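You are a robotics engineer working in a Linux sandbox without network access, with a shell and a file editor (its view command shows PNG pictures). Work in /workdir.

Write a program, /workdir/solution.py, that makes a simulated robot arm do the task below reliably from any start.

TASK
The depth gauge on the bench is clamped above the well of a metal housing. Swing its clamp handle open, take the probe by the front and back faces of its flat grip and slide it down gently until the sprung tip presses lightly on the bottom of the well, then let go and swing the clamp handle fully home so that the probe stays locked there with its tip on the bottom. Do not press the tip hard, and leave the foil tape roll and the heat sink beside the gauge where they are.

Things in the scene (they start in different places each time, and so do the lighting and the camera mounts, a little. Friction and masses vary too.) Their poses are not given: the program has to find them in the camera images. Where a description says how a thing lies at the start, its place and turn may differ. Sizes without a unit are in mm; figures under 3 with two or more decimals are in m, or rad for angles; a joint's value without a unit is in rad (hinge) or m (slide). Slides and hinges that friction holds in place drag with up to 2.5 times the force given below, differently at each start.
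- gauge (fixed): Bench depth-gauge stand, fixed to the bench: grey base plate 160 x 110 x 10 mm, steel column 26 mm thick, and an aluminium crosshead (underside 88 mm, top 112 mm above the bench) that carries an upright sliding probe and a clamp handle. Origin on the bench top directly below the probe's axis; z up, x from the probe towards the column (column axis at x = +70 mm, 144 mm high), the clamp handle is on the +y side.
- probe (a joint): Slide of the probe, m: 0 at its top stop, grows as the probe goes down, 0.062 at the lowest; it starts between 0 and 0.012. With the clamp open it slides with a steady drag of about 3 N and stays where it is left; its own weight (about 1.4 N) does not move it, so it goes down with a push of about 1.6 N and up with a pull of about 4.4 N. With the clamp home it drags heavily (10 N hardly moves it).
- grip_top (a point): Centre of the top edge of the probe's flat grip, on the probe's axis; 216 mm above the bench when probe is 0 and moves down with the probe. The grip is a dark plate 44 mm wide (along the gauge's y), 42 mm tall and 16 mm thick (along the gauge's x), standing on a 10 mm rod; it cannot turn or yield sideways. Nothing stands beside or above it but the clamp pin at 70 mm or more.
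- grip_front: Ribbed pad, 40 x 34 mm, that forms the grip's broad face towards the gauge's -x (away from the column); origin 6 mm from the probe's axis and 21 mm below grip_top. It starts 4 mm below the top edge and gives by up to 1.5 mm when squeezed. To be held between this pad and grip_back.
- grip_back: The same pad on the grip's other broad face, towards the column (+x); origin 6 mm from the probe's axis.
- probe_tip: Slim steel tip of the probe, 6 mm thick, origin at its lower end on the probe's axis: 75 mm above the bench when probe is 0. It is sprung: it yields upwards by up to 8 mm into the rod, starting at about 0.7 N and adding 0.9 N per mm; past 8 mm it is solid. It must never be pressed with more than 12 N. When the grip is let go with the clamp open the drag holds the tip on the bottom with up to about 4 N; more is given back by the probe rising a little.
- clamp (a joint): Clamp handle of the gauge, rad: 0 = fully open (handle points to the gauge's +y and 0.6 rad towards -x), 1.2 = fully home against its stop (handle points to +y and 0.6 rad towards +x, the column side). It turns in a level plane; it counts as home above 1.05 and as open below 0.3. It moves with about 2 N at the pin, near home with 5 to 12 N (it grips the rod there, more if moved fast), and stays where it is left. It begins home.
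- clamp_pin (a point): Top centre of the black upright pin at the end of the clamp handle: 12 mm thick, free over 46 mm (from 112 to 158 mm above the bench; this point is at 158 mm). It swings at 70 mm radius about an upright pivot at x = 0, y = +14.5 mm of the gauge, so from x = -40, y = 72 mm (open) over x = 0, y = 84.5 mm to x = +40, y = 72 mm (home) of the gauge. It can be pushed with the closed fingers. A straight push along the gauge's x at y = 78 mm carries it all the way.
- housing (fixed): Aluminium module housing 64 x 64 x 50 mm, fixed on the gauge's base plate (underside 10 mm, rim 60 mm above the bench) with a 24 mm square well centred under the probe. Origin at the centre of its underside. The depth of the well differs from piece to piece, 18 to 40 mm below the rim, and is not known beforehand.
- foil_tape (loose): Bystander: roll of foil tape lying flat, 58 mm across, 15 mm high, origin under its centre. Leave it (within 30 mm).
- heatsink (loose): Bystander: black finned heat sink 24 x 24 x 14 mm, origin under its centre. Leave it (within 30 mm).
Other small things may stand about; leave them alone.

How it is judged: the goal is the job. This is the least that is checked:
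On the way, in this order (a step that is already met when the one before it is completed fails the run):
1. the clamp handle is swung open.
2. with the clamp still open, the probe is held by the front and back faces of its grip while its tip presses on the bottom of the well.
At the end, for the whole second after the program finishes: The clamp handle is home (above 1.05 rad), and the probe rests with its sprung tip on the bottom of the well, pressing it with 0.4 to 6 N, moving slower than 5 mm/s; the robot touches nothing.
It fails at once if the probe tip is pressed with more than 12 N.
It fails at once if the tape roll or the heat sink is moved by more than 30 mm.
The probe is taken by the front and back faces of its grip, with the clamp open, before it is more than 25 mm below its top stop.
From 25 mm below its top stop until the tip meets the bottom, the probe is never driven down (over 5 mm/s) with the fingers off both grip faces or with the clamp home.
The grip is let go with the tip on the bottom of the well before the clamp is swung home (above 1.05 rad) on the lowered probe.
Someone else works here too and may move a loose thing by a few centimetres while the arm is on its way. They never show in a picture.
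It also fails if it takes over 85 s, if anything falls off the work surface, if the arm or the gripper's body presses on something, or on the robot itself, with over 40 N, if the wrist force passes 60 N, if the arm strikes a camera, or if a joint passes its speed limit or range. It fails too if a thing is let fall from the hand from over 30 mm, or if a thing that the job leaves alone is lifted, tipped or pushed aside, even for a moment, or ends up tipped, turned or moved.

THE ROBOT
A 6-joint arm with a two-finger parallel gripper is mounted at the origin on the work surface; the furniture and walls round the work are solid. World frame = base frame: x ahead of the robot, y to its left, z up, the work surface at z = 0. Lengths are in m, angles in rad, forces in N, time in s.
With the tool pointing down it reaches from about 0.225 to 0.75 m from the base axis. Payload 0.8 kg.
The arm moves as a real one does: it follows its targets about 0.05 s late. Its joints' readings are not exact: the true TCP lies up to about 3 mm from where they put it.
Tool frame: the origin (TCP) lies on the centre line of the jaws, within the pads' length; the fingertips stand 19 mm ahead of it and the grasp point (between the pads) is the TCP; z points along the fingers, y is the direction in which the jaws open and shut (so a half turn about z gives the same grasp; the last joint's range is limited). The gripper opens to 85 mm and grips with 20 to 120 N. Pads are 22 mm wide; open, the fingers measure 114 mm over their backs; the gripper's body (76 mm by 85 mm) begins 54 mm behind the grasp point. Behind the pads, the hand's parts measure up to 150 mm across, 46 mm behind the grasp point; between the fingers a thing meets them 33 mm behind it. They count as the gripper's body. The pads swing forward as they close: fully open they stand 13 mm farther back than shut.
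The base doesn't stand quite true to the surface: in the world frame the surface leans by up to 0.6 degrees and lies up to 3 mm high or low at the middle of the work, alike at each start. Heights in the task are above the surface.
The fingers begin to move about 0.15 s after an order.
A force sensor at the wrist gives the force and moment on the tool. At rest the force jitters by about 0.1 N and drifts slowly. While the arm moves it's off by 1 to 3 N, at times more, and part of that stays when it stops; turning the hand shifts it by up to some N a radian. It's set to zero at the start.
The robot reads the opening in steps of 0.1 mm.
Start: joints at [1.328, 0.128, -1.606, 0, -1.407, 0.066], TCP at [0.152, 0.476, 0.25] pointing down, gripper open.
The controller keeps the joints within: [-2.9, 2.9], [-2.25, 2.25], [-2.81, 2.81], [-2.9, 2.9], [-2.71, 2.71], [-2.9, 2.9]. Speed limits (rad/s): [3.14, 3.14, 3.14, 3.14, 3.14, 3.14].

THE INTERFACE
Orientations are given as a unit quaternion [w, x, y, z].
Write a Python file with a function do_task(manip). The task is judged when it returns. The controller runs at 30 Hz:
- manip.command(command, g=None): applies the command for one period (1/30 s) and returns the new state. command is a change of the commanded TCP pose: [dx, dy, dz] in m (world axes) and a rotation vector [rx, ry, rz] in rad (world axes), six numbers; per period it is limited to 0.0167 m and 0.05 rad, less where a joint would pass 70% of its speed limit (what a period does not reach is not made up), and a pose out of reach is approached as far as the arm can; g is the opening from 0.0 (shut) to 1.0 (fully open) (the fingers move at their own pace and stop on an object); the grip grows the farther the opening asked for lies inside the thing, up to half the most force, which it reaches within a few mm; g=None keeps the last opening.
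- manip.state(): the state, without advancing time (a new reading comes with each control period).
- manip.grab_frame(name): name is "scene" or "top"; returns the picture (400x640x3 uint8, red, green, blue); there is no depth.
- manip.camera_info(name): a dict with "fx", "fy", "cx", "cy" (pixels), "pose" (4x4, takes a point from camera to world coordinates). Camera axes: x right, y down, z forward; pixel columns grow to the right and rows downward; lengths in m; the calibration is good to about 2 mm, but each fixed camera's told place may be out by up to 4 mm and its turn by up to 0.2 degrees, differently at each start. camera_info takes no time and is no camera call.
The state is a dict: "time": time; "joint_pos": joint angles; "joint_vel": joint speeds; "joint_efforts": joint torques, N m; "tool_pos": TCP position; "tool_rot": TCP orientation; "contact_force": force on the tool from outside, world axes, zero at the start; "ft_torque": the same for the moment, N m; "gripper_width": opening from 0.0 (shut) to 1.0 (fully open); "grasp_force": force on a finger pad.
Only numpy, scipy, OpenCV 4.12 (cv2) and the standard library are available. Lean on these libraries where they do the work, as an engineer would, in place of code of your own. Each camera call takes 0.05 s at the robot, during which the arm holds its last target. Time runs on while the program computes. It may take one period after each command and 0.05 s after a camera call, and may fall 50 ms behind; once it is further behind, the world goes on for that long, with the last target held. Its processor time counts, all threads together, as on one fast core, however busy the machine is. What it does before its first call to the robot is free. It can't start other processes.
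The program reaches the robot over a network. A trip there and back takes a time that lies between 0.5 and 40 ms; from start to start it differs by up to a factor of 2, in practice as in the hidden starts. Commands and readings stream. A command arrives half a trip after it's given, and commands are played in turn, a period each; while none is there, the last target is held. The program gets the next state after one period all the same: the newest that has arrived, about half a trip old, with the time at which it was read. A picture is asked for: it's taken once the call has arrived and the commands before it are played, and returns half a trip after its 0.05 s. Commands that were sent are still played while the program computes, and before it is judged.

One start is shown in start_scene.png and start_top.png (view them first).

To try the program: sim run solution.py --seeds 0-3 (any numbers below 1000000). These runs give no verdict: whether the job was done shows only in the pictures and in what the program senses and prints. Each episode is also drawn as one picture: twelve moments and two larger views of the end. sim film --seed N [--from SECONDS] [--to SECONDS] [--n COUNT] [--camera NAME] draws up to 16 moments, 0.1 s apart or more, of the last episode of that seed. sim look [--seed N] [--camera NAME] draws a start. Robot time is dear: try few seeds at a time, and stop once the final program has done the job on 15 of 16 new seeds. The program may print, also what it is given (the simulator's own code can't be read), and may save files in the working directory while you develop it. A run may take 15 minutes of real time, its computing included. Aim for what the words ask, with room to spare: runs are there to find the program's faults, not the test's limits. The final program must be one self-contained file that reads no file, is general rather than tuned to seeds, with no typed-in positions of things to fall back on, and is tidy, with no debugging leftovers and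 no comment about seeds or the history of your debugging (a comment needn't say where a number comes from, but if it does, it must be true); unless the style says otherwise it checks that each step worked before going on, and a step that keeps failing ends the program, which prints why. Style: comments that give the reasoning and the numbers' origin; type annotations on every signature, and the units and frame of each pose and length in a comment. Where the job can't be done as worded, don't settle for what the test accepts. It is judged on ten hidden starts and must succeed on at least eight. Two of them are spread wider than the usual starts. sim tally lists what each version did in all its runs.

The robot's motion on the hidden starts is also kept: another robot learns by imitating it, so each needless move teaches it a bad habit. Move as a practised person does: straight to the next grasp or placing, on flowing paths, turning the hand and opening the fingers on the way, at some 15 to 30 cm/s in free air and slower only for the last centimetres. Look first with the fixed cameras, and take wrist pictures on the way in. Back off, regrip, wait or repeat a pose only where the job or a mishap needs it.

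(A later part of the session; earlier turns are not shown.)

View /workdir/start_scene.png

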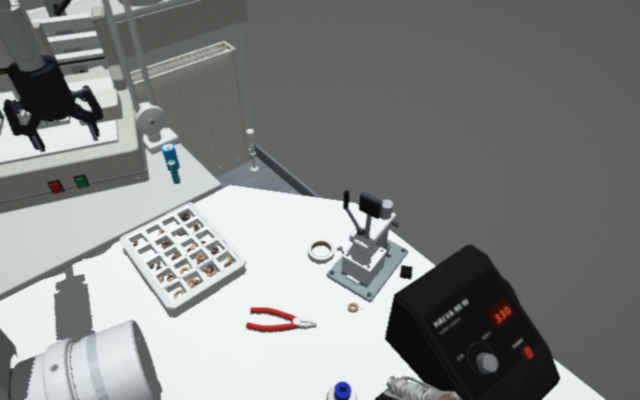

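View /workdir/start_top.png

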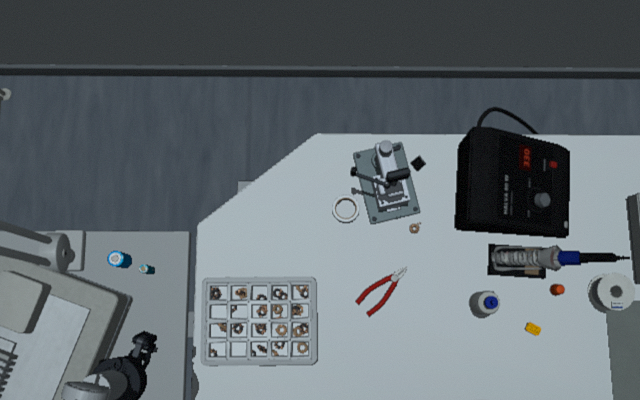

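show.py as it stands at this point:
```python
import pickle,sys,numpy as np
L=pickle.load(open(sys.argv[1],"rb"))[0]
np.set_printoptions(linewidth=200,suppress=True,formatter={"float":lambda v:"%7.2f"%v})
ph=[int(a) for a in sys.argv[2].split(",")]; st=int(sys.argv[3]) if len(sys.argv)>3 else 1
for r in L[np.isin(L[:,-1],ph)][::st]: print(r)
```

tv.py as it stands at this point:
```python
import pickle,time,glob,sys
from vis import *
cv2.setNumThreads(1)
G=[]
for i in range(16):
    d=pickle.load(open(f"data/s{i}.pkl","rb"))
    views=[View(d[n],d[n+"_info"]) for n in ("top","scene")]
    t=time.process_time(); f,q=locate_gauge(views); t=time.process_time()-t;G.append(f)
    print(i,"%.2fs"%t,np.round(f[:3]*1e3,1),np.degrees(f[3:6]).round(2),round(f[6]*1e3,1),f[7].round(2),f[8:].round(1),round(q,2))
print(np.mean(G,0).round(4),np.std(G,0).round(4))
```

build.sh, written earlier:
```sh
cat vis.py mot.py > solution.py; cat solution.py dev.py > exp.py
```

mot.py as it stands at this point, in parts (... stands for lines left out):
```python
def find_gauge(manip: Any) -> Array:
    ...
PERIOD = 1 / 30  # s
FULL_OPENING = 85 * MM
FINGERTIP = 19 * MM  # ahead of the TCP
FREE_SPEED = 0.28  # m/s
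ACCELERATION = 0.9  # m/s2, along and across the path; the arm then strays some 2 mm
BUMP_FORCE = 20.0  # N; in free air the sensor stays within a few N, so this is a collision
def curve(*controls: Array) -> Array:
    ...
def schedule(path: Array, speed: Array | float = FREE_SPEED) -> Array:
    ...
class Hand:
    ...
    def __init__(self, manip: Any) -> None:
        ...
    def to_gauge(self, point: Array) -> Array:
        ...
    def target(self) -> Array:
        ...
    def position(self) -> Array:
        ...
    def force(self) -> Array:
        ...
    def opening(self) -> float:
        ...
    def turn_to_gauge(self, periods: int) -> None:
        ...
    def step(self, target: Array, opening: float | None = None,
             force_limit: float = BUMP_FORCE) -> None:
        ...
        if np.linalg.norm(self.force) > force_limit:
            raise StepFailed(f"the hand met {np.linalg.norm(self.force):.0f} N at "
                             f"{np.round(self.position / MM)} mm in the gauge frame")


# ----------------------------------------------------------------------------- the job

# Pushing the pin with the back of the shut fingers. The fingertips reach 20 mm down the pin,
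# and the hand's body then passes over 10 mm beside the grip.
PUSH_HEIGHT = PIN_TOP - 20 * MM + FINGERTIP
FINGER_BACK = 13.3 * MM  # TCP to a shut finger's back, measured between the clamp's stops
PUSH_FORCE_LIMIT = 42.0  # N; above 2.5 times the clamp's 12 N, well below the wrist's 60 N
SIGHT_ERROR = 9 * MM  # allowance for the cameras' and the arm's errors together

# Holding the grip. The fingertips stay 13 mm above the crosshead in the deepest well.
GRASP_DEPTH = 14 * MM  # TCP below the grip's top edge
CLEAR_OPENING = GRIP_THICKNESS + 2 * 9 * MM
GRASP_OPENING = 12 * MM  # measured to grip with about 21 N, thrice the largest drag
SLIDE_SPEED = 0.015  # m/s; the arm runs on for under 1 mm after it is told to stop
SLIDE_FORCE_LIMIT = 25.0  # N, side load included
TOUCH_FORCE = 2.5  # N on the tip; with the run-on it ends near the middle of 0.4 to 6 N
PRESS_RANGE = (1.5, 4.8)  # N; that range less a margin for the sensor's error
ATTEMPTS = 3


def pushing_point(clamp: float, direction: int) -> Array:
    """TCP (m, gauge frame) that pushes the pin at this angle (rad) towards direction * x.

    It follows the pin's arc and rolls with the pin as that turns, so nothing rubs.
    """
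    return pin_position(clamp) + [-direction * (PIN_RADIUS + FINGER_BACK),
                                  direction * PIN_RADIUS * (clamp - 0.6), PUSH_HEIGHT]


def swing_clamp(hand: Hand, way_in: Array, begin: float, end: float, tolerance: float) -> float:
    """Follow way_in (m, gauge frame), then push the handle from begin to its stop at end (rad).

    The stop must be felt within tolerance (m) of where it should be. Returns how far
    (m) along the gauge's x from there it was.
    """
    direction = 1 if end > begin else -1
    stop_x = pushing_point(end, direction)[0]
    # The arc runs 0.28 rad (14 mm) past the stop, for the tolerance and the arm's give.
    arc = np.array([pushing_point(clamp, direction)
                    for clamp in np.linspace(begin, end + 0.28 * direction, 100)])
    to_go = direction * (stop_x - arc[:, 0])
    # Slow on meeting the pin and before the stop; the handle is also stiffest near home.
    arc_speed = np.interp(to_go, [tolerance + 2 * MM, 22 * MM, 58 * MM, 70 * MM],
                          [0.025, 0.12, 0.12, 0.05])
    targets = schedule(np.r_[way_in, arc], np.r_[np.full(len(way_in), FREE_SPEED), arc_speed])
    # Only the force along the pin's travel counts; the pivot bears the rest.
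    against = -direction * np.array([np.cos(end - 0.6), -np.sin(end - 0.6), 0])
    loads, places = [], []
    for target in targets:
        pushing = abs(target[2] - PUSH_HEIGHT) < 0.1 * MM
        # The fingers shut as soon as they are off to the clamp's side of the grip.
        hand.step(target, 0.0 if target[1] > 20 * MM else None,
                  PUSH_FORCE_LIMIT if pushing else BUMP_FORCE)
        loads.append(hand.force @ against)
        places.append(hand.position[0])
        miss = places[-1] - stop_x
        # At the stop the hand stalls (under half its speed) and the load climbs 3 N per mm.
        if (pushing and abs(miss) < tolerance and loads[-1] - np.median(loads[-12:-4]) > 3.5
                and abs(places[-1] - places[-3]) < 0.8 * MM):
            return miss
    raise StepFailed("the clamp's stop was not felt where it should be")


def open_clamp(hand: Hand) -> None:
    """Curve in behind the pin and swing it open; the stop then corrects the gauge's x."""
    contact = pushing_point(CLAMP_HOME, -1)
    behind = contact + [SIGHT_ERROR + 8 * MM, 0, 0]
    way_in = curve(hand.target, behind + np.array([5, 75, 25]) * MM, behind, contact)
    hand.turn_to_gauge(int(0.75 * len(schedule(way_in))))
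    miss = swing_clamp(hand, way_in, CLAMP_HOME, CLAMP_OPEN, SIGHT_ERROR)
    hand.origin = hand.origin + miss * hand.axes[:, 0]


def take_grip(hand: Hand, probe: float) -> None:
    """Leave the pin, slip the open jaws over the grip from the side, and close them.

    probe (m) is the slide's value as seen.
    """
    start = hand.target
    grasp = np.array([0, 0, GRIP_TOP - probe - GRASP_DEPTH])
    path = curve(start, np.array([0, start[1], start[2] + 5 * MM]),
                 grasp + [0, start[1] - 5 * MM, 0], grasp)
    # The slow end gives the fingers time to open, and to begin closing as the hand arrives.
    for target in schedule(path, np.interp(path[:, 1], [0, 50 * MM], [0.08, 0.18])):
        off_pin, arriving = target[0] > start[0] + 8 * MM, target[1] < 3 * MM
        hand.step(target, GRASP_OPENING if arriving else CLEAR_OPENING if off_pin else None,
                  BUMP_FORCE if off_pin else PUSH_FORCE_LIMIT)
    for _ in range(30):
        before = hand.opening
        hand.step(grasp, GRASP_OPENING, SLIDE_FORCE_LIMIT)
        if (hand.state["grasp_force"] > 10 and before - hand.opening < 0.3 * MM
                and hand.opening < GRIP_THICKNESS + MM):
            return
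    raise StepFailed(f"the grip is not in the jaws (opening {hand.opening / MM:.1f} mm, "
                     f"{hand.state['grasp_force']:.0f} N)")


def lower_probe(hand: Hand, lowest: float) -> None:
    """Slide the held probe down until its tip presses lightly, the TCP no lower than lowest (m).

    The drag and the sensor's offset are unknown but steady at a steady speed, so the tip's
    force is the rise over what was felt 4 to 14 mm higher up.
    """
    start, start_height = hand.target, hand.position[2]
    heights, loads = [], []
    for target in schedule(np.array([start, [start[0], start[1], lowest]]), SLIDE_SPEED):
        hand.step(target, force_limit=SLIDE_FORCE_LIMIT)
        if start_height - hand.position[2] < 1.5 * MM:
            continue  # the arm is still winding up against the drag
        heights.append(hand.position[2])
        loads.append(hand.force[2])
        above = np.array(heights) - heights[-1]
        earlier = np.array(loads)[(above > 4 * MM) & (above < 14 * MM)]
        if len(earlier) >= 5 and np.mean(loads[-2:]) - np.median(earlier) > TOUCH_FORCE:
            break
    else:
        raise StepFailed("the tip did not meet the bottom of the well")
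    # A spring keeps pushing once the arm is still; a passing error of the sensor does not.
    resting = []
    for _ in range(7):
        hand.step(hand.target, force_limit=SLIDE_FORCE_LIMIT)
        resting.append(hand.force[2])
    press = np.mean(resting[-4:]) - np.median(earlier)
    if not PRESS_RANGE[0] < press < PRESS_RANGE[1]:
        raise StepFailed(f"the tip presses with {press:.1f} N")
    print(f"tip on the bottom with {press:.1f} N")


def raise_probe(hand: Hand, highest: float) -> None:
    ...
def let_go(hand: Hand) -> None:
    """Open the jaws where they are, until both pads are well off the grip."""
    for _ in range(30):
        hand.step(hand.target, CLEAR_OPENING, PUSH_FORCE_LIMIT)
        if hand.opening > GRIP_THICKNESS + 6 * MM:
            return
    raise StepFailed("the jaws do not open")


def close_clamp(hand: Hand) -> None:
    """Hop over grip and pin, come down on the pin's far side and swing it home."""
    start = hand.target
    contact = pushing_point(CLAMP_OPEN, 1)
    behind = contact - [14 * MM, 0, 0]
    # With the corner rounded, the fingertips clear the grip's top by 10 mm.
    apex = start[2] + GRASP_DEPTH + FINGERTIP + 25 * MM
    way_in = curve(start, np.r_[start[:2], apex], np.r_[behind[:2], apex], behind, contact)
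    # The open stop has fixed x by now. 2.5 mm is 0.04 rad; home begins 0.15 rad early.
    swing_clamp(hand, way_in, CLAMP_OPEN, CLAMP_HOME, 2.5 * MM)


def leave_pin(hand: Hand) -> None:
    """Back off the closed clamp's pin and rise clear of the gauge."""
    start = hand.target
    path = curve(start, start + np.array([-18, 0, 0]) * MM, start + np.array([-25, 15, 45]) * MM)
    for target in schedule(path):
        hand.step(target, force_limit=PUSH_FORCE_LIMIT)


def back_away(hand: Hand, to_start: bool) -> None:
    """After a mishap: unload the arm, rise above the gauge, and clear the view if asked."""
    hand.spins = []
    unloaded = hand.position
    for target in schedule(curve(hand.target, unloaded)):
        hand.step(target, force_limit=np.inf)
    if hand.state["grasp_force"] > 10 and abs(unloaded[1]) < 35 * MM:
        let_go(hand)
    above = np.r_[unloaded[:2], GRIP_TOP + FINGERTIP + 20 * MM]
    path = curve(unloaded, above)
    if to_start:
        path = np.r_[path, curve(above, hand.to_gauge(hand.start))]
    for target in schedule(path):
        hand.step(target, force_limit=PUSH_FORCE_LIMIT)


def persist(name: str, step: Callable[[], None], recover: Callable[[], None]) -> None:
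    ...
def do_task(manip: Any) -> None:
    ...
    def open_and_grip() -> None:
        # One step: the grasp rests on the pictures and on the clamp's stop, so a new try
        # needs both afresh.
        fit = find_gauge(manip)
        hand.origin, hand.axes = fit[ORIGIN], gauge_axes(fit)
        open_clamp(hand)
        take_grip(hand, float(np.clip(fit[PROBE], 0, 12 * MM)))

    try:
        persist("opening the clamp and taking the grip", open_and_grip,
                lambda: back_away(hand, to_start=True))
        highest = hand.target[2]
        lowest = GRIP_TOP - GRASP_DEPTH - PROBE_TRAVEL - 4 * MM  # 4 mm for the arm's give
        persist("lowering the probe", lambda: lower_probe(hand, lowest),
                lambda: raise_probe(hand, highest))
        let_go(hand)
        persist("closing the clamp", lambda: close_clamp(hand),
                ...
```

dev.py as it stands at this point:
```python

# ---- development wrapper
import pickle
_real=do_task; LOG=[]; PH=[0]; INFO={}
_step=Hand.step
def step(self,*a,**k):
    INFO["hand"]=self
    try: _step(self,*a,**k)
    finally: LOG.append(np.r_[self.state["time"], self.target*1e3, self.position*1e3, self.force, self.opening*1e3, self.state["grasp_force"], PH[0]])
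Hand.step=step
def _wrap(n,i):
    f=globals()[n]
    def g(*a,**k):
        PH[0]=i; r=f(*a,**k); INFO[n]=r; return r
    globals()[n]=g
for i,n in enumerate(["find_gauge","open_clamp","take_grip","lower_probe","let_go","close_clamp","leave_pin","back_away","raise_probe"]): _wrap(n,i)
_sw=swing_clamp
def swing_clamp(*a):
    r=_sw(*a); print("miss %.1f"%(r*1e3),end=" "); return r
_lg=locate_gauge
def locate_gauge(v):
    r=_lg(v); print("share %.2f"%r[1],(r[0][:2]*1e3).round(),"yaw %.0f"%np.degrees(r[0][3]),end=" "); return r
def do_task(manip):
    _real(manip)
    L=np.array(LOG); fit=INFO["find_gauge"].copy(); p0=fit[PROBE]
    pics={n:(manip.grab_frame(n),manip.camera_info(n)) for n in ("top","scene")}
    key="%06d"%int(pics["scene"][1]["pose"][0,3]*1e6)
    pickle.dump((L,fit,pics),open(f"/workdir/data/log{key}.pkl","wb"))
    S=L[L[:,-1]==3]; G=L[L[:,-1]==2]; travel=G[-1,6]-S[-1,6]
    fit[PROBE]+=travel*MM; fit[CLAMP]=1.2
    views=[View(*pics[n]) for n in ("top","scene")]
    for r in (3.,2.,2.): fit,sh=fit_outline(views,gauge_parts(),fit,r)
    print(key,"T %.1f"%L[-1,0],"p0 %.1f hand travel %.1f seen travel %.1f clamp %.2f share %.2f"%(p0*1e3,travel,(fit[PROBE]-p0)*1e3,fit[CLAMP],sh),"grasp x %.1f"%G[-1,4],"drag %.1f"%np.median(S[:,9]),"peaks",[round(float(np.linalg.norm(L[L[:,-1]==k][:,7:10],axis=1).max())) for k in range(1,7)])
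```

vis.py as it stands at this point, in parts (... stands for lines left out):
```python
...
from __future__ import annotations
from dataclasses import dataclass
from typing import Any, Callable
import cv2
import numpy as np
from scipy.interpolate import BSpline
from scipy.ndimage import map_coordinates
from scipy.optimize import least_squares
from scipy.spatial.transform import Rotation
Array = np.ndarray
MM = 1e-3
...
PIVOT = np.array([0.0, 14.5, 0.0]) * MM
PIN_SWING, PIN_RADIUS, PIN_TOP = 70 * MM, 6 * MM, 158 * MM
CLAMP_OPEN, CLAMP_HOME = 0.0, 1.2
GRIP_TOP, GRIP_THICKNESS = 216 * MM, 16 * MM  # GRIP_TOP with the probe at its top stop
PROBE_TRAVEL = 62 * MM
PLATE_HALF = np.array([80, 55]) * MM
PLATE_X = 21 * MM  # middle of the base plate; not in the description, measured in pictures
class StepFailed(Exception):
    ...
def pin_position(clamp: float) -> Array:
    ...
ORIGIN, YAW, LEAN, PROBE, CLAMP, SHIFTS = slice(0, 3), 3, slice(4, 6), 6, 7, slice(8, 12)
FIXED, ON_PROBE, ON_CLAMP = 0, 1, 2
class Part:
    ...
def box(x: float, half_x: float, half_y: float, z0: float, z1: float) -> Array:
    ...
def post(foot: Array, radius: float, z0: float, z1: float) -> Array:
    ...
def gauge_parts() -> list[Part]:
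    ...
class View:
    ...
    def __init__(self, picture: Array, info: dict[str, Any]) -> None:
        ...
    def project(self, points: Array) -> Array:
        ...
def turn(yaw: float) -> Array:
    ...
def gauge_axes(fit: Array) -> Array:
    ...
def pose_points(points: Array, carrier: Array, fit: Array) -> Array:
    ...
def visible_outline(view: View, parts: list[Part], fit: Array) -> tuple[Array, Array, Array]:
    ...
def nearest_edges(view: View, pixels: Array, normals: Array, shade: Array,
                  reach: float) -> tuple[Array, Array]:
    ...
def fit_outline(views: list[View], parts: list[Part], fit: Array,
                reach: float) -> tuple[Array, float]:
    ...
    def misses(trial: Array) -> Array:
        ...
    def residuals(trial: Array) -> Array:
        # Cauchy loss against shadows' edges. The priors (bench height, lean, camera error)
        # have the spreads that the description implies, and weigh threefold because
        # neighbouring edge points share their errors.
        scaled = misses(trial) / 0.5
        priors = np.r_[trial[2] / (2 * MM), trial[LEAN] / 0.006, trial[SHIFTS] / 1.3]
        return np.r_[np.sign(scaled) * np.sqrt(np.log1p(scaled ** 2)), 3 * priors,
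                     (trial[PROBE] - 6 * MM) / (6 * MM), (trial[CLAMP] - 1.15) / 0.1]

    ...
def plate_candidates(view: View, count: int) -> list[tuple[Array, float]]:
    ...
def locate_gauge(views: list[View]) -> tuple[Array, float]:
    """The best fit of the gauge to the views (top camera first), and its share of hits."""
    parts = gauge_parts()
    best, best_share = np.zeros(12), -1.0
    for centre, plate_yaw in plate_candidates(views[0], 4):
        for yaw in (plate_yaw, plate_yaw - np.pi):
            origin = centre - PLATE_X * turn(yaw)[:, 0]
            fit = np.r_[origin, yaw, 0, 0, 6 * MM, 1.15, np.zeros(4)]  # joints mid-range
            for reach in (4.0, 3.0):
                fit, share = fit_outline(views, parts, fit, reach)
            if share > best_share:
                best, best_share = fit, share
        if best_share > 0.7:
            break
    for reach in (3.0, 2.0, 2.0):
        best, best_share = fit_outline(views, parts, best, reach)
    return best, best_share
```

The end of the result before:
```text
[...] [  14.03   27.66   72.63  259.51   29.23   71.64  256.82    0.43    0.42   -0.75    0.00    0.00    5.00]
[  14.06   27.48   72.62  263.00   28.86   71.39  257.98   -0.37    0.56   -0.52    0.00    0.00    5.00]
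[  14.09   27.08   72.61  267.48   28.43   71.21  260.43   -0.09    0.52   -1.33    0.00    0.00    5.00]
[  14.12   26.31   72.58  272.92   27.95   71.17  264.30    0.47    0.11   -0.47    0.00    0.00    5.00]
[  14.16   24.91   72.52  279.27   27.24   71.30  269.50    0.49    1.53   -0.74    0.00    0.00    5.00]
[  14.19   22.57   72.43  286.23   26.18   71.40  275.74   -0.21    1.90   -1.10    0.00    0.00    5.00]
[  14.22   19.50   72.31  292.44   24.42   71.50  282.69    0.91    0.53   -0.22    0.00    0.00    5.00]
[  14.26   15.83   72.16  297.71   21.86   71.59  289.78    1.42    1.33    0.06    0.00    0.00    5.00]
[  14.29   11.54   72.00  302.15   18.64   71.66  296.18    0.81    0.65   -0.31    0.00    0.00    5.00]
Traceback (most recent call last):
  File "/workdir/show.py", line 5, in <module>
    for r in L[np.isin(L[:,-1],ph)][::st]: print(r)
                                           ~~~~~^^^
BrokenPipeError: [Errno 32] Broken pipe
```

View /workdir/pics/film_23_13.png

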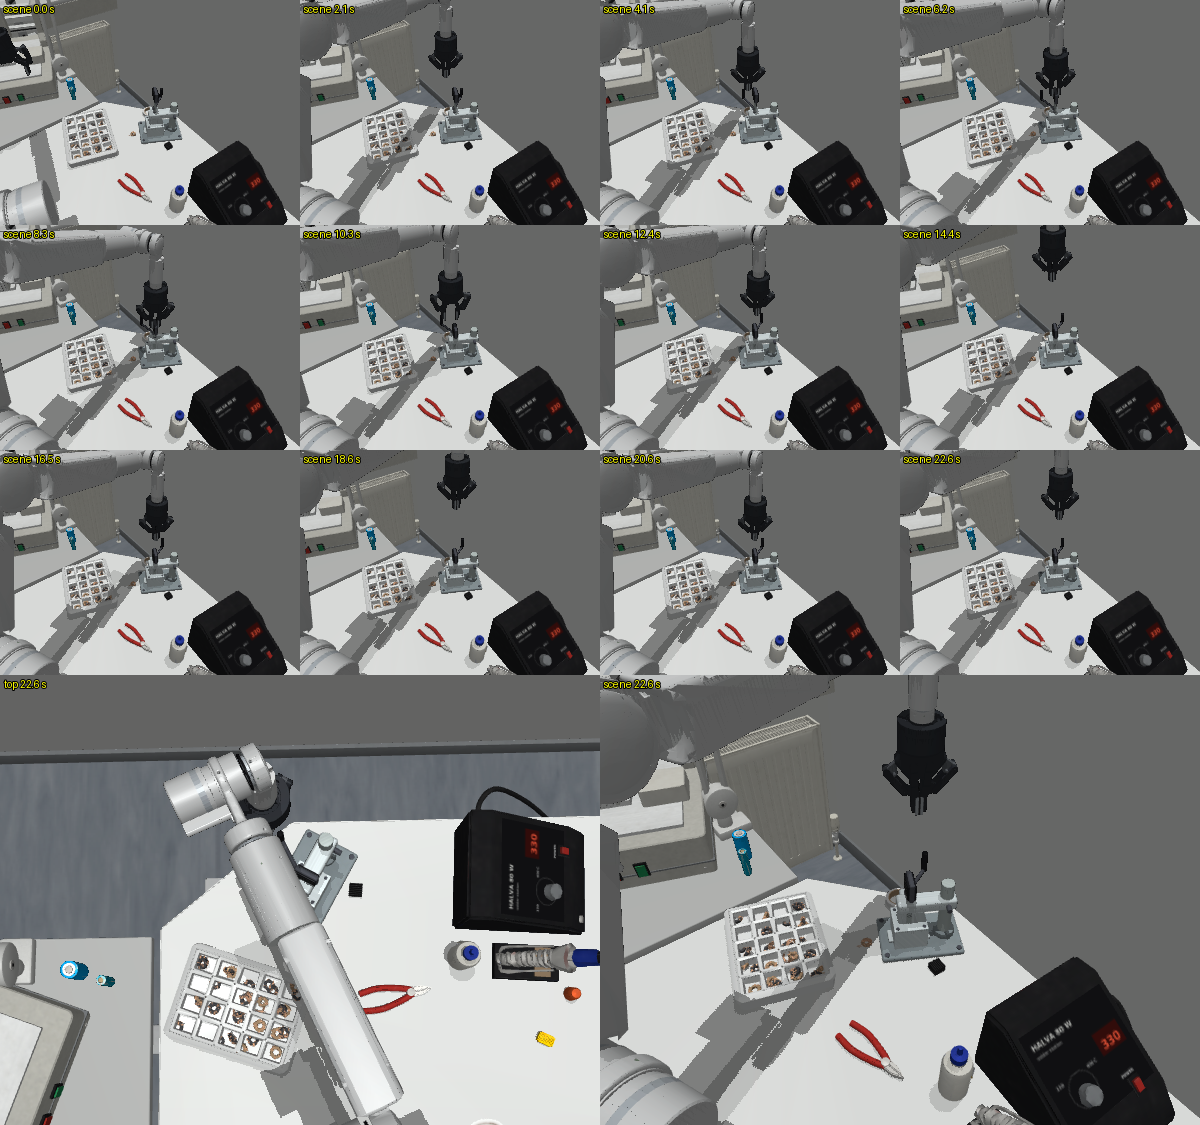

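```bash
cd /workdir; python3 - <<'E'
s=open("mot.py").read()
def rep(a,b):
    global s
    assert s.count(a)==1,a
    s=s.replace(a,b)
rep('''    It follows the pin's arc and rolls with the pin as that turns, so nothing rubs.
    """
    return pin_position(clamp) + [-direction * (PIN_RADIUS + FINGER_BACK),
                                  direction * PIN_RADIUS * (clamp - 0.6), PUSH_HEIGHT]
''','''    A finger's back is narrower than its pad, so the hand follows the pin's arc. It keeps
    1 mm inside because the turning pin drags it outwards by about that much.
    """
    return pin_position(clamp) + [-direction * (PIN_RADIUS + FINGER_BACK), -1 * MM, PUSH_HEIGHT]
''')
rep('''def swing_clamp(hand: Hand, way_in: Array, begin: float, end: float, tolerance: float) -> float:''','''def swing_clamp(hand: Hand, way_in: Array, begin: float, end: float, early: float) -> float:''')
rep('''    The stop must be felt within tolerance (m) of where it should be. Returns how far
    (m) along the gauge's x from there it was.
''','''    The stop may be felt up to early (m) before where it should be; sooner, it is something
    else. Returns how far (m) along the gauge's x from that place it was.
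''')
rep("for the tolerance and the arm's give","for SIGHT_ERROR and the arm's give")
rep("[tolerance + 2 * MM,","[early + 2 * MM,")
rep("if (pushing and abs(miss) < tolerance and loads[-1] - np.median(loads[-12:-4]) > 3.5\n","if (pushing and direction * miss > -early and loads[-1] - np.median(loads[-12:-4]) > 3.5\n")
rep('''                and hand.opening < GRIP_THICKNESS + MM):
            return
''','''                and hand.opening < GRIP_THICKNESS + MM):
            # The rigid grip has pulled the jaws onto its middle: that is x = 0. Aiming there
            # takes the side load off the probe.
            hand.origin = hand.origin + hand.position[0] * hand.axes[:, 0]
            return
''')
rep('''    start, start_height = hand.target, hand.position[2]
    heights, loads = [], []
    for target in schedule(np.array([start, [start[0], start[1], lowest]]), SLIDE_SPEED):
''','''    start_height = hand.position[2]
    heights, loads = [], []
    for target in schedule(np.array([[0, 0, hand.target[2]], [0, 0, lowest]]), SLIDE_SPEED):
''')
rep('''def close_clamp(hand: Hand) -> None:
    """Hop over grip and pin, come down on the pin's far side and swing it home."""
''','''def close_clamp(hand: Hand, grip_top: float) -> None:
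    """Hop over the grip's top (m, gauge z) and the pin, and swing that home from its far side."""
''')
rep("apex = start[2] + GRASP_DEPTH + FINGERTIP + 25 * MM","apex = grip_top + FINGERTIP + 25 * MM")
rep("# The open stop has fixed x by now. 2.5 mm is 0.04 rad; home begins 0.15 rad early.","# The grasp has fixed x by now. 3 mm is 0.05 rad; home begins 0.15 rad before the stop.")
rep("CLAMP_HOME, 2.5 * MM)","CLAMP_HOME, 3 * MM)")
rep('''        persist("closing the clamp", lambda: close_clamp(hand),''','''        grip_top = hand.target[2] + GRASP_DEPTH
        persist("closing the clamp", lambda: close_clamp(hand, grip_top),''')
open("mot.py","w").write(s)
d=open("dev.py").read()
d=d.replace('self.state["grasp_force"], PH[0]','self.state["grasp_force"], np.asarray(self.state["ft_torque"])@self.axes[:,2], PH[0]')
d=d.replace('''r=_sw(*a); print("miss %.1f"%(r*1e3),end=" "); return r''','''n=len(LOG); r=_sw(*a); L=np.array(LOG[n:]); z=L[np.argmax(L[:,3]<158)-6:][:6].mean(0); e=L[-2:].mean(0)-z
    rx=13.3e-3*np.sign(a[3]-a[2]); print("miss %.1f dy %.1f"%(r*1e3,(rx*e[8]-e[12])/e[7]*1e3),end=" "); return r''')
d=d.replace(".max())) for",".max(initial=0))) for")
open("dev.py","w").write(d)
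E
sh build.sh; head -3 audit.py > inj.py
(cat exp.py; echo "OFF=(0,6,5)"; cat inj.py) > e1.py; (cat exp.py; echo "OFF=(0,-6,5)"; cat inj.py) > e2.py; sim run e1.py --seeds 13; sim run e2.py --seeds 15
```

```text
seed 13: stopped at 5.23 s: the program stopped with an error, or used up its computing time (5.23 s, 0.09 s of it while the program computed)
  peaks (forces smoothed over 0.04 s; joint_speed as a share of its limit): {'wrist_N': 49.71, 'joint_speed': 0.26}
  printed:
    Traceback (most recent call last):
      File "/workdir/e1.py", line 620, in do_task
        S=L[L[:,-1]==3]; G=L[L[:,-1]==2]; travel=G[-1,6]-S[-1,6]
                                                         ~^^^^^^
    IndexError: index -1 is out of bounds for axis 0 with size 0
    share 0.93 [511. 164.] yaw -30 miss -9.4 dy 40.7 opening the clamp and taking the grip, try 1: the hand met 30 N at [-19.  76. 160.] mm in the gauge frame
    stopped: the hand met 42 N at [ -5.  73. 165.] mm in the gauge frame
seed 13 drawn, picture: /workdir/pics/film_25_13.png
1 run
seed 15: ran (12.88 s, 0.17 s of it while the program computed)
  peaks (forces smoothed over 0.04 s; joint_speed as a share of its limit): {'wrist_N': 10.91, 'joint_speed': 0.21}
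  printed:
    share 0.92 [427. 113.] yaw -35 miss -1.6 dy 7.2 tip on the bottom with 3.5 N
    miss 0.4 dy 9.3 done: the probe is clamped with its tip on the bottom
    073810 T 11.5 p0 7.4 hand travel 34.6 seen travel 34.8 clamp 1.20 share 0.74 grasp x 0.6 drag 6.0 peaks [10, 11, 11, 11, 12, 12]
seed 15 drawn, picture: /workdir/pics/film_26_15.png
1 run
```

```bash
cd /workdir; python3 show.py data/log097159.pkl 1,2,7 | tail -n +78 | cut -c1-130; sim film --seed 13 --from 3 --to 4.9 --n 12
```

```text
[   2.80   59.96   71.32  157.02   63.17   70.48  157.64   -0.10    0.13    0.22    0.00    0.00    0.02    1.00]
[   2.83   58.42   71.59  157.00   60.59   69.62  157.66   -0.75   -0.41   -0.19    0.00    0.00    0.00    1.00]
[   2.87   57.04   72.45  157.00   58.63   69.79  157.85   -0.10    0.71   -0.31    0.00    0.00    0.02    1.00]
[   2.90   55.62   73.33  157.00   57.21   70.85  158.20   -0.51    0.30    0.29    0.00    0.00    0.00    1.00]
[   2.93   54.19   74.18  157.00   56.00   72.17  158.24    0.52    0.58   -0.01    0.00    0.00    0.00    1.00]
[   2.97   52.73   74.99  157.00   54.70   73.53  158.27    0.39    1.50    0.73    0.00    0.00    0.01    1.00]
[   3.00   51.26   75.77  157.00   53.39   74.78  158.20   -0.41    0.47    0.20    0.00    0.00    0.03    1.00]
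[   3.03   49.76   76.52  157.00   52.13   75.96  158.14    0.95   -0.09    0.14   -0.00    0.65    0.02    1.00]
[   3.07   48.10   77.30  157.00   51.00   76.87  158.01    4.12   -0.06    0.26   -0.00    1.46    0.02    1.00]
[   3.10   46.10   78.17  157.00   49.99   77.81  157.91    6.03    4.47    0.27   -0.00    3.00    0.01    1.00]
[   3.13   43.67   79.12  157.00   48.73   78.89  158.02    5.36    1.09    0.68   -0.00    1.90    0.03    1.00]
[   3.17   40.71   80.14  157.00   46.70   79.80  158.07    6.10    2.13    0.26   -0.00    2.55    0.01    1.00]
[   3.20   37.12   81.19  157.00   44.20   80.87  158.12    7.23    4.12    0.07   -0.00    3.31   -0.02    1.00]
[   3.23   33.22   82.10  157.00   41.15   82.20  158.19    7.70    5.50    0.57   -0.00    3.56   -0.02    1.00]
[   3.27   29.28   82.78  157.00   37.57   83.53  158.29    6.75    6.16   -0.25   -0.00    4.12   -0.02    1.00]
[   3.30   25.31   83.24  157.00   33.58   84.81  158.40    7.10    7.16   -1.18   -0.00    4.73   -0.06    1.00]
[   3.33   21.32   83.47  157.00   29.42   85.90  158.48    6.36    9.35   -1.82   -0.00    5.15   -0.07    1.00]
[   3.37   17.32   83.47  157.00   25.05   86.82  158.54    6.18   10.91   -2.66   -0.00    5.60   -0.07    1.00]
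[   3.40   13.33   83.24  157.00   20.66   87.46  158.58    6.00   11.93   -3.03   -0.00    6.04   -0.09    1.00]
[   3.43    9.35   82.79  157.00   16.29   87.85  158.65    5.19   12.71   -2.52   -0.00    6.44   -0.10    1.00]
[   3.47    5.41   82.11  157.00   11.89   88.00  158.65    4.24   14.64   -2.28   -0.00    6.84   -0.15    1.00]
[   3.50    1.53   81.20  157.00    7.54   87.88  158.73    2.73   15.40   -2.74   -0.00    7.42   -0.15    1.00]
[   3.53   -1.77   80.25  157.00    3.17   87.58  158.78    1.83   16.34   -2.67   -0.00    7.51   -0.15    1.00]
[   3.57   -4.23   79.42  157.00   -0.93   87.00  158.75    1.72   16.27   -3.35   -0.00    7.76   -0.18    1.00]
[   3.60   -6.09   78.73  157.00   -4.46   86.33  158.81    0.68   17.06   -3.47   -0.00    7.90   -0.16    1.00]
[   3.63   -7.51   78.16  157.00   -7.22   85.70  158.82    0.20   17.19   -3.96   -0.00    7.97   -0.19    1.00]
[   3.67   -8.59   77.70  157.00   -9.25   85.18  158.81   -0.17   17.43   -3.32    0.00    8.01   -0.18    1.00]
[   3.70   -9.46   77.32  157.00  -10.65   84.79  158.81   -1.18   16.37   -4.13    0.00    8.04   -0.17    1.00]
[   3.73  -10.23   76.96  157.00  -11.71   84.46  158.77   -1.46   16.98   -2.76    0.00    8.07   -0.20    1.00]
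[   3.77  -10.99   76.61  157.00  -12.50   84.20  158.82   -1.64   17.39   -2.63    0.00    8.12   -0.19    1.00]
[   3.80  -11.73   76.24  157.00  -13.22   83.98  158.72   -1.04   17.02   -2.57    0.00    8.19   -0.18    1.00]
[   3.83  -12.48   75.87  157.00  -13.97   83.75  158.75   -1.60   17.16   -2.82    0.00    8.26   -0.17    1.00]
[   3.87  -13.22   75.48  157.00  -14.69   83.48  158.79   -2.02   17.18   -3.02    0.00    8.34   -0.21    1.00]
[   3.90  -13.96   75.09  157.00  -15.47   83.14  158.76   -1.93   17.61   -2.37    0.00    8.42   -0.20    1.00]
[   3.93  -14.69   74.69  157.00  -16.29   82.83  158.76   -2.27   17.56   -1.93    0.00    8.48   -0.20    1.00]
[   3.97  -15.41   74.28  157.00  -17.13   82.51  158.77   -2.32   18.03   -2.12    0.00    8.55   -0.21    1.00]
[   4.00  -16.13   73.87  157.00  -17.96   82.15  158.75   -2.18   17.70   -2.00    0.00    8.61   -0.20    1.00]
[   4.03  -16.85   73.44  157.00  -18.78   81.81  158.81   -3.24   17.65   -2.18    0.00    8.66   -0.21    1.00]
[   4.07  -17.56   73.01  157.00  -19.63   81.45  158.73   -3.32   17.92   -2.42    0.00    8.72   -0.23    1.00]
[   4.10  -18.27   72.56  157.00  -20.41   81.07  158.77   -3.35   18.18   -2.33    0.00    8.77   -0.21    1.00]
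[   4.13  -18.97   72.11  157.00  -21.23   80.70  158.80   -3.44   18.17   -2.44    0.00    8.78   -0.19    1.00]
[   4.17  -19.66   71.65  157.00  -22.07   80.34  158.80   -3.84   18.97   -2.48    0.00    8.78   -0.20    1.00]
[   4.20  -20.35   71.18  157.00  -22.84   79.98  158.82   -4.54   19.00   -2.44    0.00    8.77   -0.19    1.00]
[   4.23  -21.04   70.71  157.00  -23.65   79.59  158.80   -4.39   19.09   -1.72    0.00    8.73   -0.19    1.00]
[   4.27  -21.71   70.22  157.00  -24.37   79.18  158.84   -4.06   19.06   -1.75    0.00    8.69   -0.18    1.00]
[   4.30  -22.39   69.73  157.00  -25.19   78.79  158.81   -4.26   19.12   -1.87    0.00    8.63   -0.17    1.00]
[   4.33  -23.05   69.23  157.00  -25.94   78.35  158.81   -4.81   19.48   -1.85    0.00    8.57   -0.16    1.00]
[   4.37  -23.71   68.72  157.00  -26.71   77.94  158.81   -5.38   19.30   -1.89    0.00    8.49   -0.15    1.00]
[   4.40  -24.37   68.21  157.00  -27.45   77.48  158.86   -4.86   19.75   -1.63    0.00    8.66   -0.19    1.00]
[   4.43  -25.01   67.68  157.00  -28.16   76.94  158.84   -4.82   19.20   -1.13    0.00    8.68   -0.16    1.00]
[   4.47  -25.66   67.15  157.00  -28.91   76.40  158.85   -5.74   18.66   -1.49    0.00    8.53   -0.17    1.00]
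[   4.50  -26.29   66.61  157.00  -29.53   76.06  158.89   -2.79   21.96   -2.17    0.00   10.20   -0.19    1.00]
[   4.53  -26.92   66.07  157.00  -29.64   76.02  159.01   -0.78   21.56   -4.48    0.00   10.21   -0.17    1.00]
[   4.57  -16.83   66.06  157.20  -20.26   75.94  159.08   -0.16   23.33   -4.50    0.00   11.04   -0.18    2.00]
[   4.60  -15.60   66.06  157.61  -20.20   75.92  159.20   -0.80   22.92   -6.19    0.00   10.71   -0.19    2.00]
[   4.63  -13.27   66.02  158.54  -19.94   75.87  159.25   -5.42   23.51   -6.88    0.00   10.01   -0.21    2.00]
[   4.67  -10.19   65.93  160.18  -19.64   75.76  159.49   -9.96   23.19   -9.23    0.00   10.66   -0.26    2.00]
[   4.70   -6.74   65.71  162.86  -19.18   75.54  159.86  -13.80   22.96  -12.41    0.00   11.24   -0.32    2.00]
[   4.73   -7.26   66.11  162.74  -18.20   75.29  160.58  -12.94   22.35  -13.92    0.00   11.04   -0.35    7.00]
[   4.77   -8.30   66.93  162.49  -15.51   74.23  161.68    0.58    4.82    0.47    0.00    1.28   -0.03    7.00]
[   4.80  -10.21   68.45  162.03  -12.44   71.56  162.64    1.33   -0.07    0.90    0.00    0.00    0.01    7.00]
[   4.83  -12.91   70.58  161.37  -11.56   70.18  162.84    1.12   -0.50   -0.27    1.40    0.00    0.01    7.00]
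[   4.87  -15.63   72.73  160.72  -12.44   70.85  162.72    6.92   -1.45   -1.09    5.91    4.07    0.09    7.00]
[   4.90  -17.57   74.27  160.25  -12.15   72.11  163.05   13.60   -2.26   16.01   10.64    8.56    0.12    7.00]
[   4.93  -18.64   75.12  159.99  -12.37   73.39  163.70   11.36   -4.47   11.40   15.59    5.96    0.10    7.00]
[   4.97  -19.16   75.53  159.86  -11.35   73.46  163.88   30.30   -7.11    1.20   20.42   15.83    0.31    7.00]
[   5.00  -19.18   75.54  159.86   -8.98   73.41  163.98   30.81   -5.87   -0.76   25.37   15.81    0.30    7.00]
[   5.03  -19.18   75.54  160.57   -6.98   73.25  163.92   38.10   -5.30   -4.49   30.31   19.23    0.35    7.00]
[   5.07  -19.18   75.54  161.86   -5.32   73.05  163.95   36.23   -2.62   -6.35   33.22   18.21    0.28    7.00]
[   5.10  -19.18   75.54  164.37   -5.06   72.85  164.15   35.14   -1.60   -9.99   33.65   17.13    0.26    7.00]
[   5.13  -19.18   75.54  167.86   -5.14   72.57  164.62   37.75    0.70  -19.26   33.65   18.43    0.25    7.00]
picture: /workdir/pics/part_1_13.png
```

View /workdir/pics/part_1_13.png

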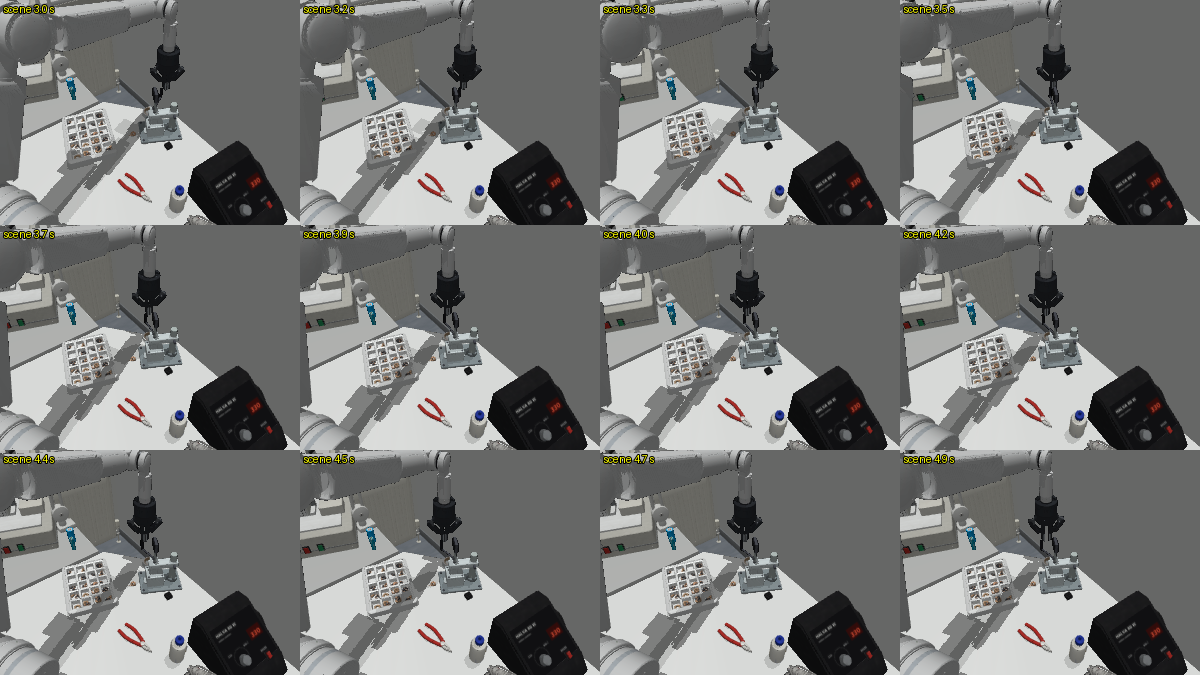

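```bash
cd /workdir; python3 - <<'E'
s=open("mot.py").read()
def rep(a,b):
    global s
    assert s.count(a)==1,a
    s=s.replace(a,b)
def between(a,b,new):
    global s
    i=s.index(a); j=s.index(b,i); s=s[:i]+new+s[j:]
between("# Pushing the pin with the back","# Holding the grip.",'''# Except on the grip, the jaws stay at one opening: it clears the pin by 14 mm a side and the
# grip by 12 mm. The pin is taken loosely between them and pushed with a pad, which is flat
# and 22 mm wide, so it forgives more error in y than the narrow back of a shut finger.
CLEAR_OPENING = 40 * MM
PIN_PLAY = CLEAR_OPENING / 2 - PIN_RADIUS
PUSH_HEIGHT = PIN_TOP - 20 * MM + FINGERTIP  # TCP, with the fingertips 20 mm down the pin
PUSH_FORCE_LIMIT = 42.0  # N; above 2.5 times the clamp's 12 N, well below the wrist's 60 N
SIGHT_ERROR = 8 * MM  # allowance for the cameras' and the arm's errors together

''')
rep("CLEAR_OPENING = GRIP_THICKNESS + 2 * 9 * MM\n","")
between("    A finger's back is narrower","def swing_clamp",'''    The pin turns with the handle and so rolls 7 mm along the pad. The hand follows both
    arc and roll, which keeps the pin about the pad's middle and spares any rubbing.
    """
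    return pin_position(clamp) + [direction * PIN_PLAY, direction * PIN_RADIUS * (clamp - 0.6),
                                  PUSH_HEIGHT]


''')
rep('''    direction = 1 if end > begin else -1
''','''    direction = 1 if end == CLAMP_HOME else -1
''')
between("    to_go = direction","    targets = schedule(np.r_[way_in",'''    # Slow on meeting the pin and before the stop; the handle is also stiffest near home.
    gone, to_go = np.abs(arc[:, 0] - arc[0, 0]), direction * (stop_x - arc[:, 0])
    arc_speed = np.minimum(np.interp(gone, [5 * MM, 18 * MM], [0.05, 0.12]),
                           np.interp(to_go, [early + 2 * MM, 22 * MM], [0.025, 0.12]))
''')
rep('''        # The fingers shut as soon as they are off to the clamp's side of the grip.
        hand.step(target, 0.0 if target[1] > 20 * MM else None,
                  PUSH_FORCE_LIMIT if pushing else BUMP_FORCE)
''','''        hand.step(target, CLEAR_OPENING, PUSH_FORCE_LIMIT if pushing else BUMP_FORCE)
''')
between("def open_clamp","    hand.origin = hand.origin + miss",'''def open_clamp(hand: Hand, clamp: float) -> None:
    """Come down over the pin, seen at this angle (rad), and swing it open.

    The stop then corrects the gauge's x, which the grasp needs to a millimetre or so.
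    """
    contact = pushing_point(clamp, -1)
    astride = contact + [PIN_PLAY, 0, 0]
    above = astride + [0, 0, 70 * MM]
    # A point 100 mm short of the corner rounds it evenly, and keeps off the grip's side.
    lead = above + 100 * MM * (hand.target - above) / np.linalg.norm(hand.target - above)
    lead[1] = max(lead[1], above[1])
    way_in = curve(hand.target, lead, above, astride, contact)
    hand.turn_to_gauge(int(0.65 * len(schedule(way_in))))
    miss = swing_clamp(hand, way_in, clamp, CLAMP_OPEN, SIGHT_ERROR)
''')
between("def take_grip","    for _ in range(30):\n        before",'''def take_grip(hand: Hand, probe: float) -> None:
    """Lift off the pin, slip the jaws over the grip from the side, and close them.

    probe (m) is the slide's value as seen.
    """
    start = hand.target
    grasp = np.array([0, 0, GRIP_TOP - probe - GRASP_DEPTH])
    freed = start + np.array([10, 0, 3]) * MM
    path = curve(start, freed, np.r_[freed[:2] + [4 * MM, 0], grasp[2]],
                 grasp + [0, 70 * MM, 0], grasp + [0, 25 * MM, 0], grasp)
    for target in schedule(path):
        # The fingers lag by 0.15 s, so they are told to close just before the hand arrives.
        hand.step(target, GRASP_OPENING if target[1] < 6 * MM else None,
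                  PUSH_FORCE_LIMIT if target[2] < freed[2] + 15 * MM else BUMP_FORCE)
''')
between("def close_clamp","def back_away",'''def close_clamp(hand: Hand, grip_top: float) -> None:
    """Hop over the grip's top (m, gauge z), come down over the pin and swing it home."""
    start = hand.target
    contact = pushing_point(CLAMP_OPEN, 1)
    astride = contact - [PIN_PLAY / 2, 0, 0]
    # With the corner rounded, the fingertips still clear the grip's top by 10 mm.
    apex = grip_top + FINGERTIP + 22 * MM
    way_in = curve(start, np.r_[start[:2], apex], np.r_[astride[:2], apex], astride, contact)
    # The grasp has fixed x by now. 3 mm is 0.05 rad; home begins 0.15 rad before the stop.
    swing_clamp(hand, way_in, CLAMP_OPEN, CLAMP_HOME, 3 * MM)


def leave_pin(hand: Hand) -> None:
    """Ease off the closed clamp's pin and rise clear of it."""
    start = hand.target
    path = curve(start, start + np.array([-14, 0, 0]) * MM, start + np.array([-14, 0, 55]) * MM)
    for target in schedule(path):
        hand.step(target, force_limit=PUSH_FORCE_LIMIT)


''')
rep("        open_clamp(hand)\n","        open_clamp(hand, float(np.clip(fit[CLAMP], CLAMP_OPEN, CLAMP_HOME)))\n")
rep('''    if hand.state["grasp_force"] > 10 and abs(unloaded[1]) < 35 * MM:
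        let_go(hand)
''','''    let_go(hand)
''')
open("mot.py","w").write(s)

s=open("vis.py").read()
rep("(trial[PROBE] - 6 * MM) / (6 * MM), (trial[CLAMP] - 1.15) / 0.1]","(trial[PROBE] - 6 * MM) / (6 * MM), (trial[CLAMP] - fit[CLAMP]) / 0.1]")
rep('''def locate_gauge(''','''def darkest_clamp_angle(view: View, fit: Array) -> float:
    """The clamp angle (rad) at which the black pin would cover the darkest pixels."""
    angles = np.linspace(CLAMP_OPEN, CLAMP_HOME, 41)
    axes = np.array([[pin_position(a) + [0, 0, z * MM] for z in (125, 140, 155)] for a in angles])
    pixels = view.project(axes @ gauge_axes(fit).T + fit[ORIGIN]) + fit[SHIFTS][:2]
    grey = map_coordinates(view.grey, [pixels[..., 1], pixels[..., 0]], order=1, mode="nearest")
    return float(angles[grey.sum(axis=1).argmin()])


def locate_gauge(''')
rep('''    for reach in (3.0, 2.0, 2.0):''','''    best[CLAMP] = darkest_clamp_angle(views[0], best)  # after a mishap it may be anywhere
    for reach in (3.0, 2.0, 2.0):''')
rep("  # joints mid-range","  # joints as at a start")
open("vis.py","w").write(s)
d=open("dev.py").read()
d=d.replace("rx=13.3e-3","rx=20e-3").replace('    S=L[L[:,-1]==3];','    if not (L[:,-1]==3).any(): return\n    S=L[L[:,-1]==3];')
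open("dev.py","w").write(d)
E
sh build.sh; OPENBLAS_NUM_THREADS=1 python3 tv.py
(cat exp.py; echo "OFF=(0,6,5)"; cat inj.py) > e1.py; (cat exp.py; echo "OFF=(0,-6,-5)"; cat inj.py) > e2.py; sim run e1.py --seeds 13; sim run e2.py --seeds 9
```

```text
0 0.38s [500.6 147.8  -0.8] [10.57  0.1   0.1 ] 9.6 1.1 [ 0.1 -0.4 -0.6  0.7] 0.94
1 0.35s [507.9  81.4  -1.8] [30.04  0.25  0.14] 4.7 1.17 [-1.   1.6  1.5  0.5] 0.94
2 0.31s [486.4  87.7  -1. ] [2.9  0.12 0.07] 6.2 1.17 [ 0.8 -1.  -1.4  0.6] 0.86
3 0.33s [442.1  20.   -0.9] [9.65 0.01 0.08] 5.8 1.15 [ 1.1  0.2 -0.5 -0. ] 0.91
4 0.31s [502.6 138.9  -0.6] [-13.63   0.06   0.07] 4.0 1.16 [ 0.   0.7  0.4 -0. ] 0.93
5 0.32s [481.2  73.7  -0.9] [-23.91   0.07   0.03] 4.7 1.17 [ 0.4  1.   0.4 -0.2] 0.93
6 0.32s [485.6  81.   -0. ] [18.03  0.07  0.03] 0.2 1.18 [ 0.8  0.4 -0.2 -0.4] 0.95
7 0.32s [471.8 156.4  -1. ] [-27.2   -0.04   0.03] 3.5 1.14 [ 0.1 -0.6 -0.4  1. ] 0.92
8 0.32s [ 4.299e+02  7.530e+01 -4.000e-01] [-4.    0.09  0.06] 2.5 1.13 [ 0.4  1.   0.4 -0.4] 0.87
9 0.32s [443.8 125.8  -0.9] [-1.22  0.03  0.11] -0.6 1.18 [ 0.9 -1.3 -1.7  1. ] 0.93
10 0.34s [451.7  25.9  -1. ] [-9.5   0.24 -0.06] 6.8 1.17 [ 0.4  0.6  0.  -0.2] 0.93
11 0.31s [506.7  21.5  -0.7] [-9.49  0.18  0.37] 7.7 1.13 [ 0.2  0.5 -0.2  0.1] 0.82
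12 0.31s [508.2  74.   -1.2] [-15.26   0.05   0.02] 1.4 1.12 [-0.7  0.4  0.6  0.9] 0.94
13 0.36s [510.5 163.8  -0.8] [-29.55  -0.04   0.06] 1.3 1.13 [ 0.5 -0.4 -0.7  0.6] 0.92
14 0.33s [485.3 147.4  -1.2] [25.8   0.08  0.15] 8.7 1.15 [-0.   0.9  0.4  0.2] 0.93
15 0.32s [427.4 113.4  -0.9] [-34.95  -0.     0.18] 7.7 1.18 [-0.7  0.7  0.9  0.8] 0.91
[ 4.7760e-01  9.5900e-02 -9.0000e-04 -7.8200e-02  1.4000e-03  1.6000e-03
  4.6000e-03  1.1513e+00  2.1340e-01  2.7470e-01 -7.2900e-02  3.2180e-01] [2.860e-02 4.660e-02 4.000e-04 3.325e-01 1.500e-03 1.600e-03 3.000e-03
 2.300e-02 5.776e-01 7.705e-01 7.928e-01 4.765e-01]
seed 13: ran (13.73 s, 0.23 s of it while the program computed)
  peaks (forces smoothed over 0.04 s; joint_speed as a share of its limit): {'wrist_N': 11.66, 'joint_speed': 0.2}
  printed:
    share 0.93 [511. 164.] yaw -30 miss -2.6 dy -39.3 tip on the bottom with 3.1 N
    miss 0.4 dy -39.6 done: the probe is clamped with its tip on the bottom
    097159 T 12.3 p0 1.3 hand travel 50.7 seen travel 49.5 clamp 1.20 share 0.66 grasp x 0.9 drag 2.5 peaks [11, 13, 8, 8, 11, 10]
seed 13 drawn, picture: /workdir/pics/film_27_13.png
1 run
seed 9: ran (13.38 s, 0.31 s of it while the program computed)
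  peaks (forces smoothed over 0.04 s; joint_speed as a share of its limit): {'wrist_N': 11.3, 'joint_speed': 0.28}
  printed:
    share 0.93 [444. 126.] yaw -1 miss -4.3 dy -25.8 tip on the bottom with 3.1 N
    miss 0.2 dy -29.2 done: the probe is clamped with its tip on the bottom
    089498 T 11.9 p0 -0.6 hand travel 46.9 seen travel 46.2 clamp 1.20 share 0.75 grasp x 0.5 drag 2.0 peaks [11, 13, 7, 7, 10, 11]
seed 9 drawn, picture: /workdir/pics/film_28_9.png
1 run
```

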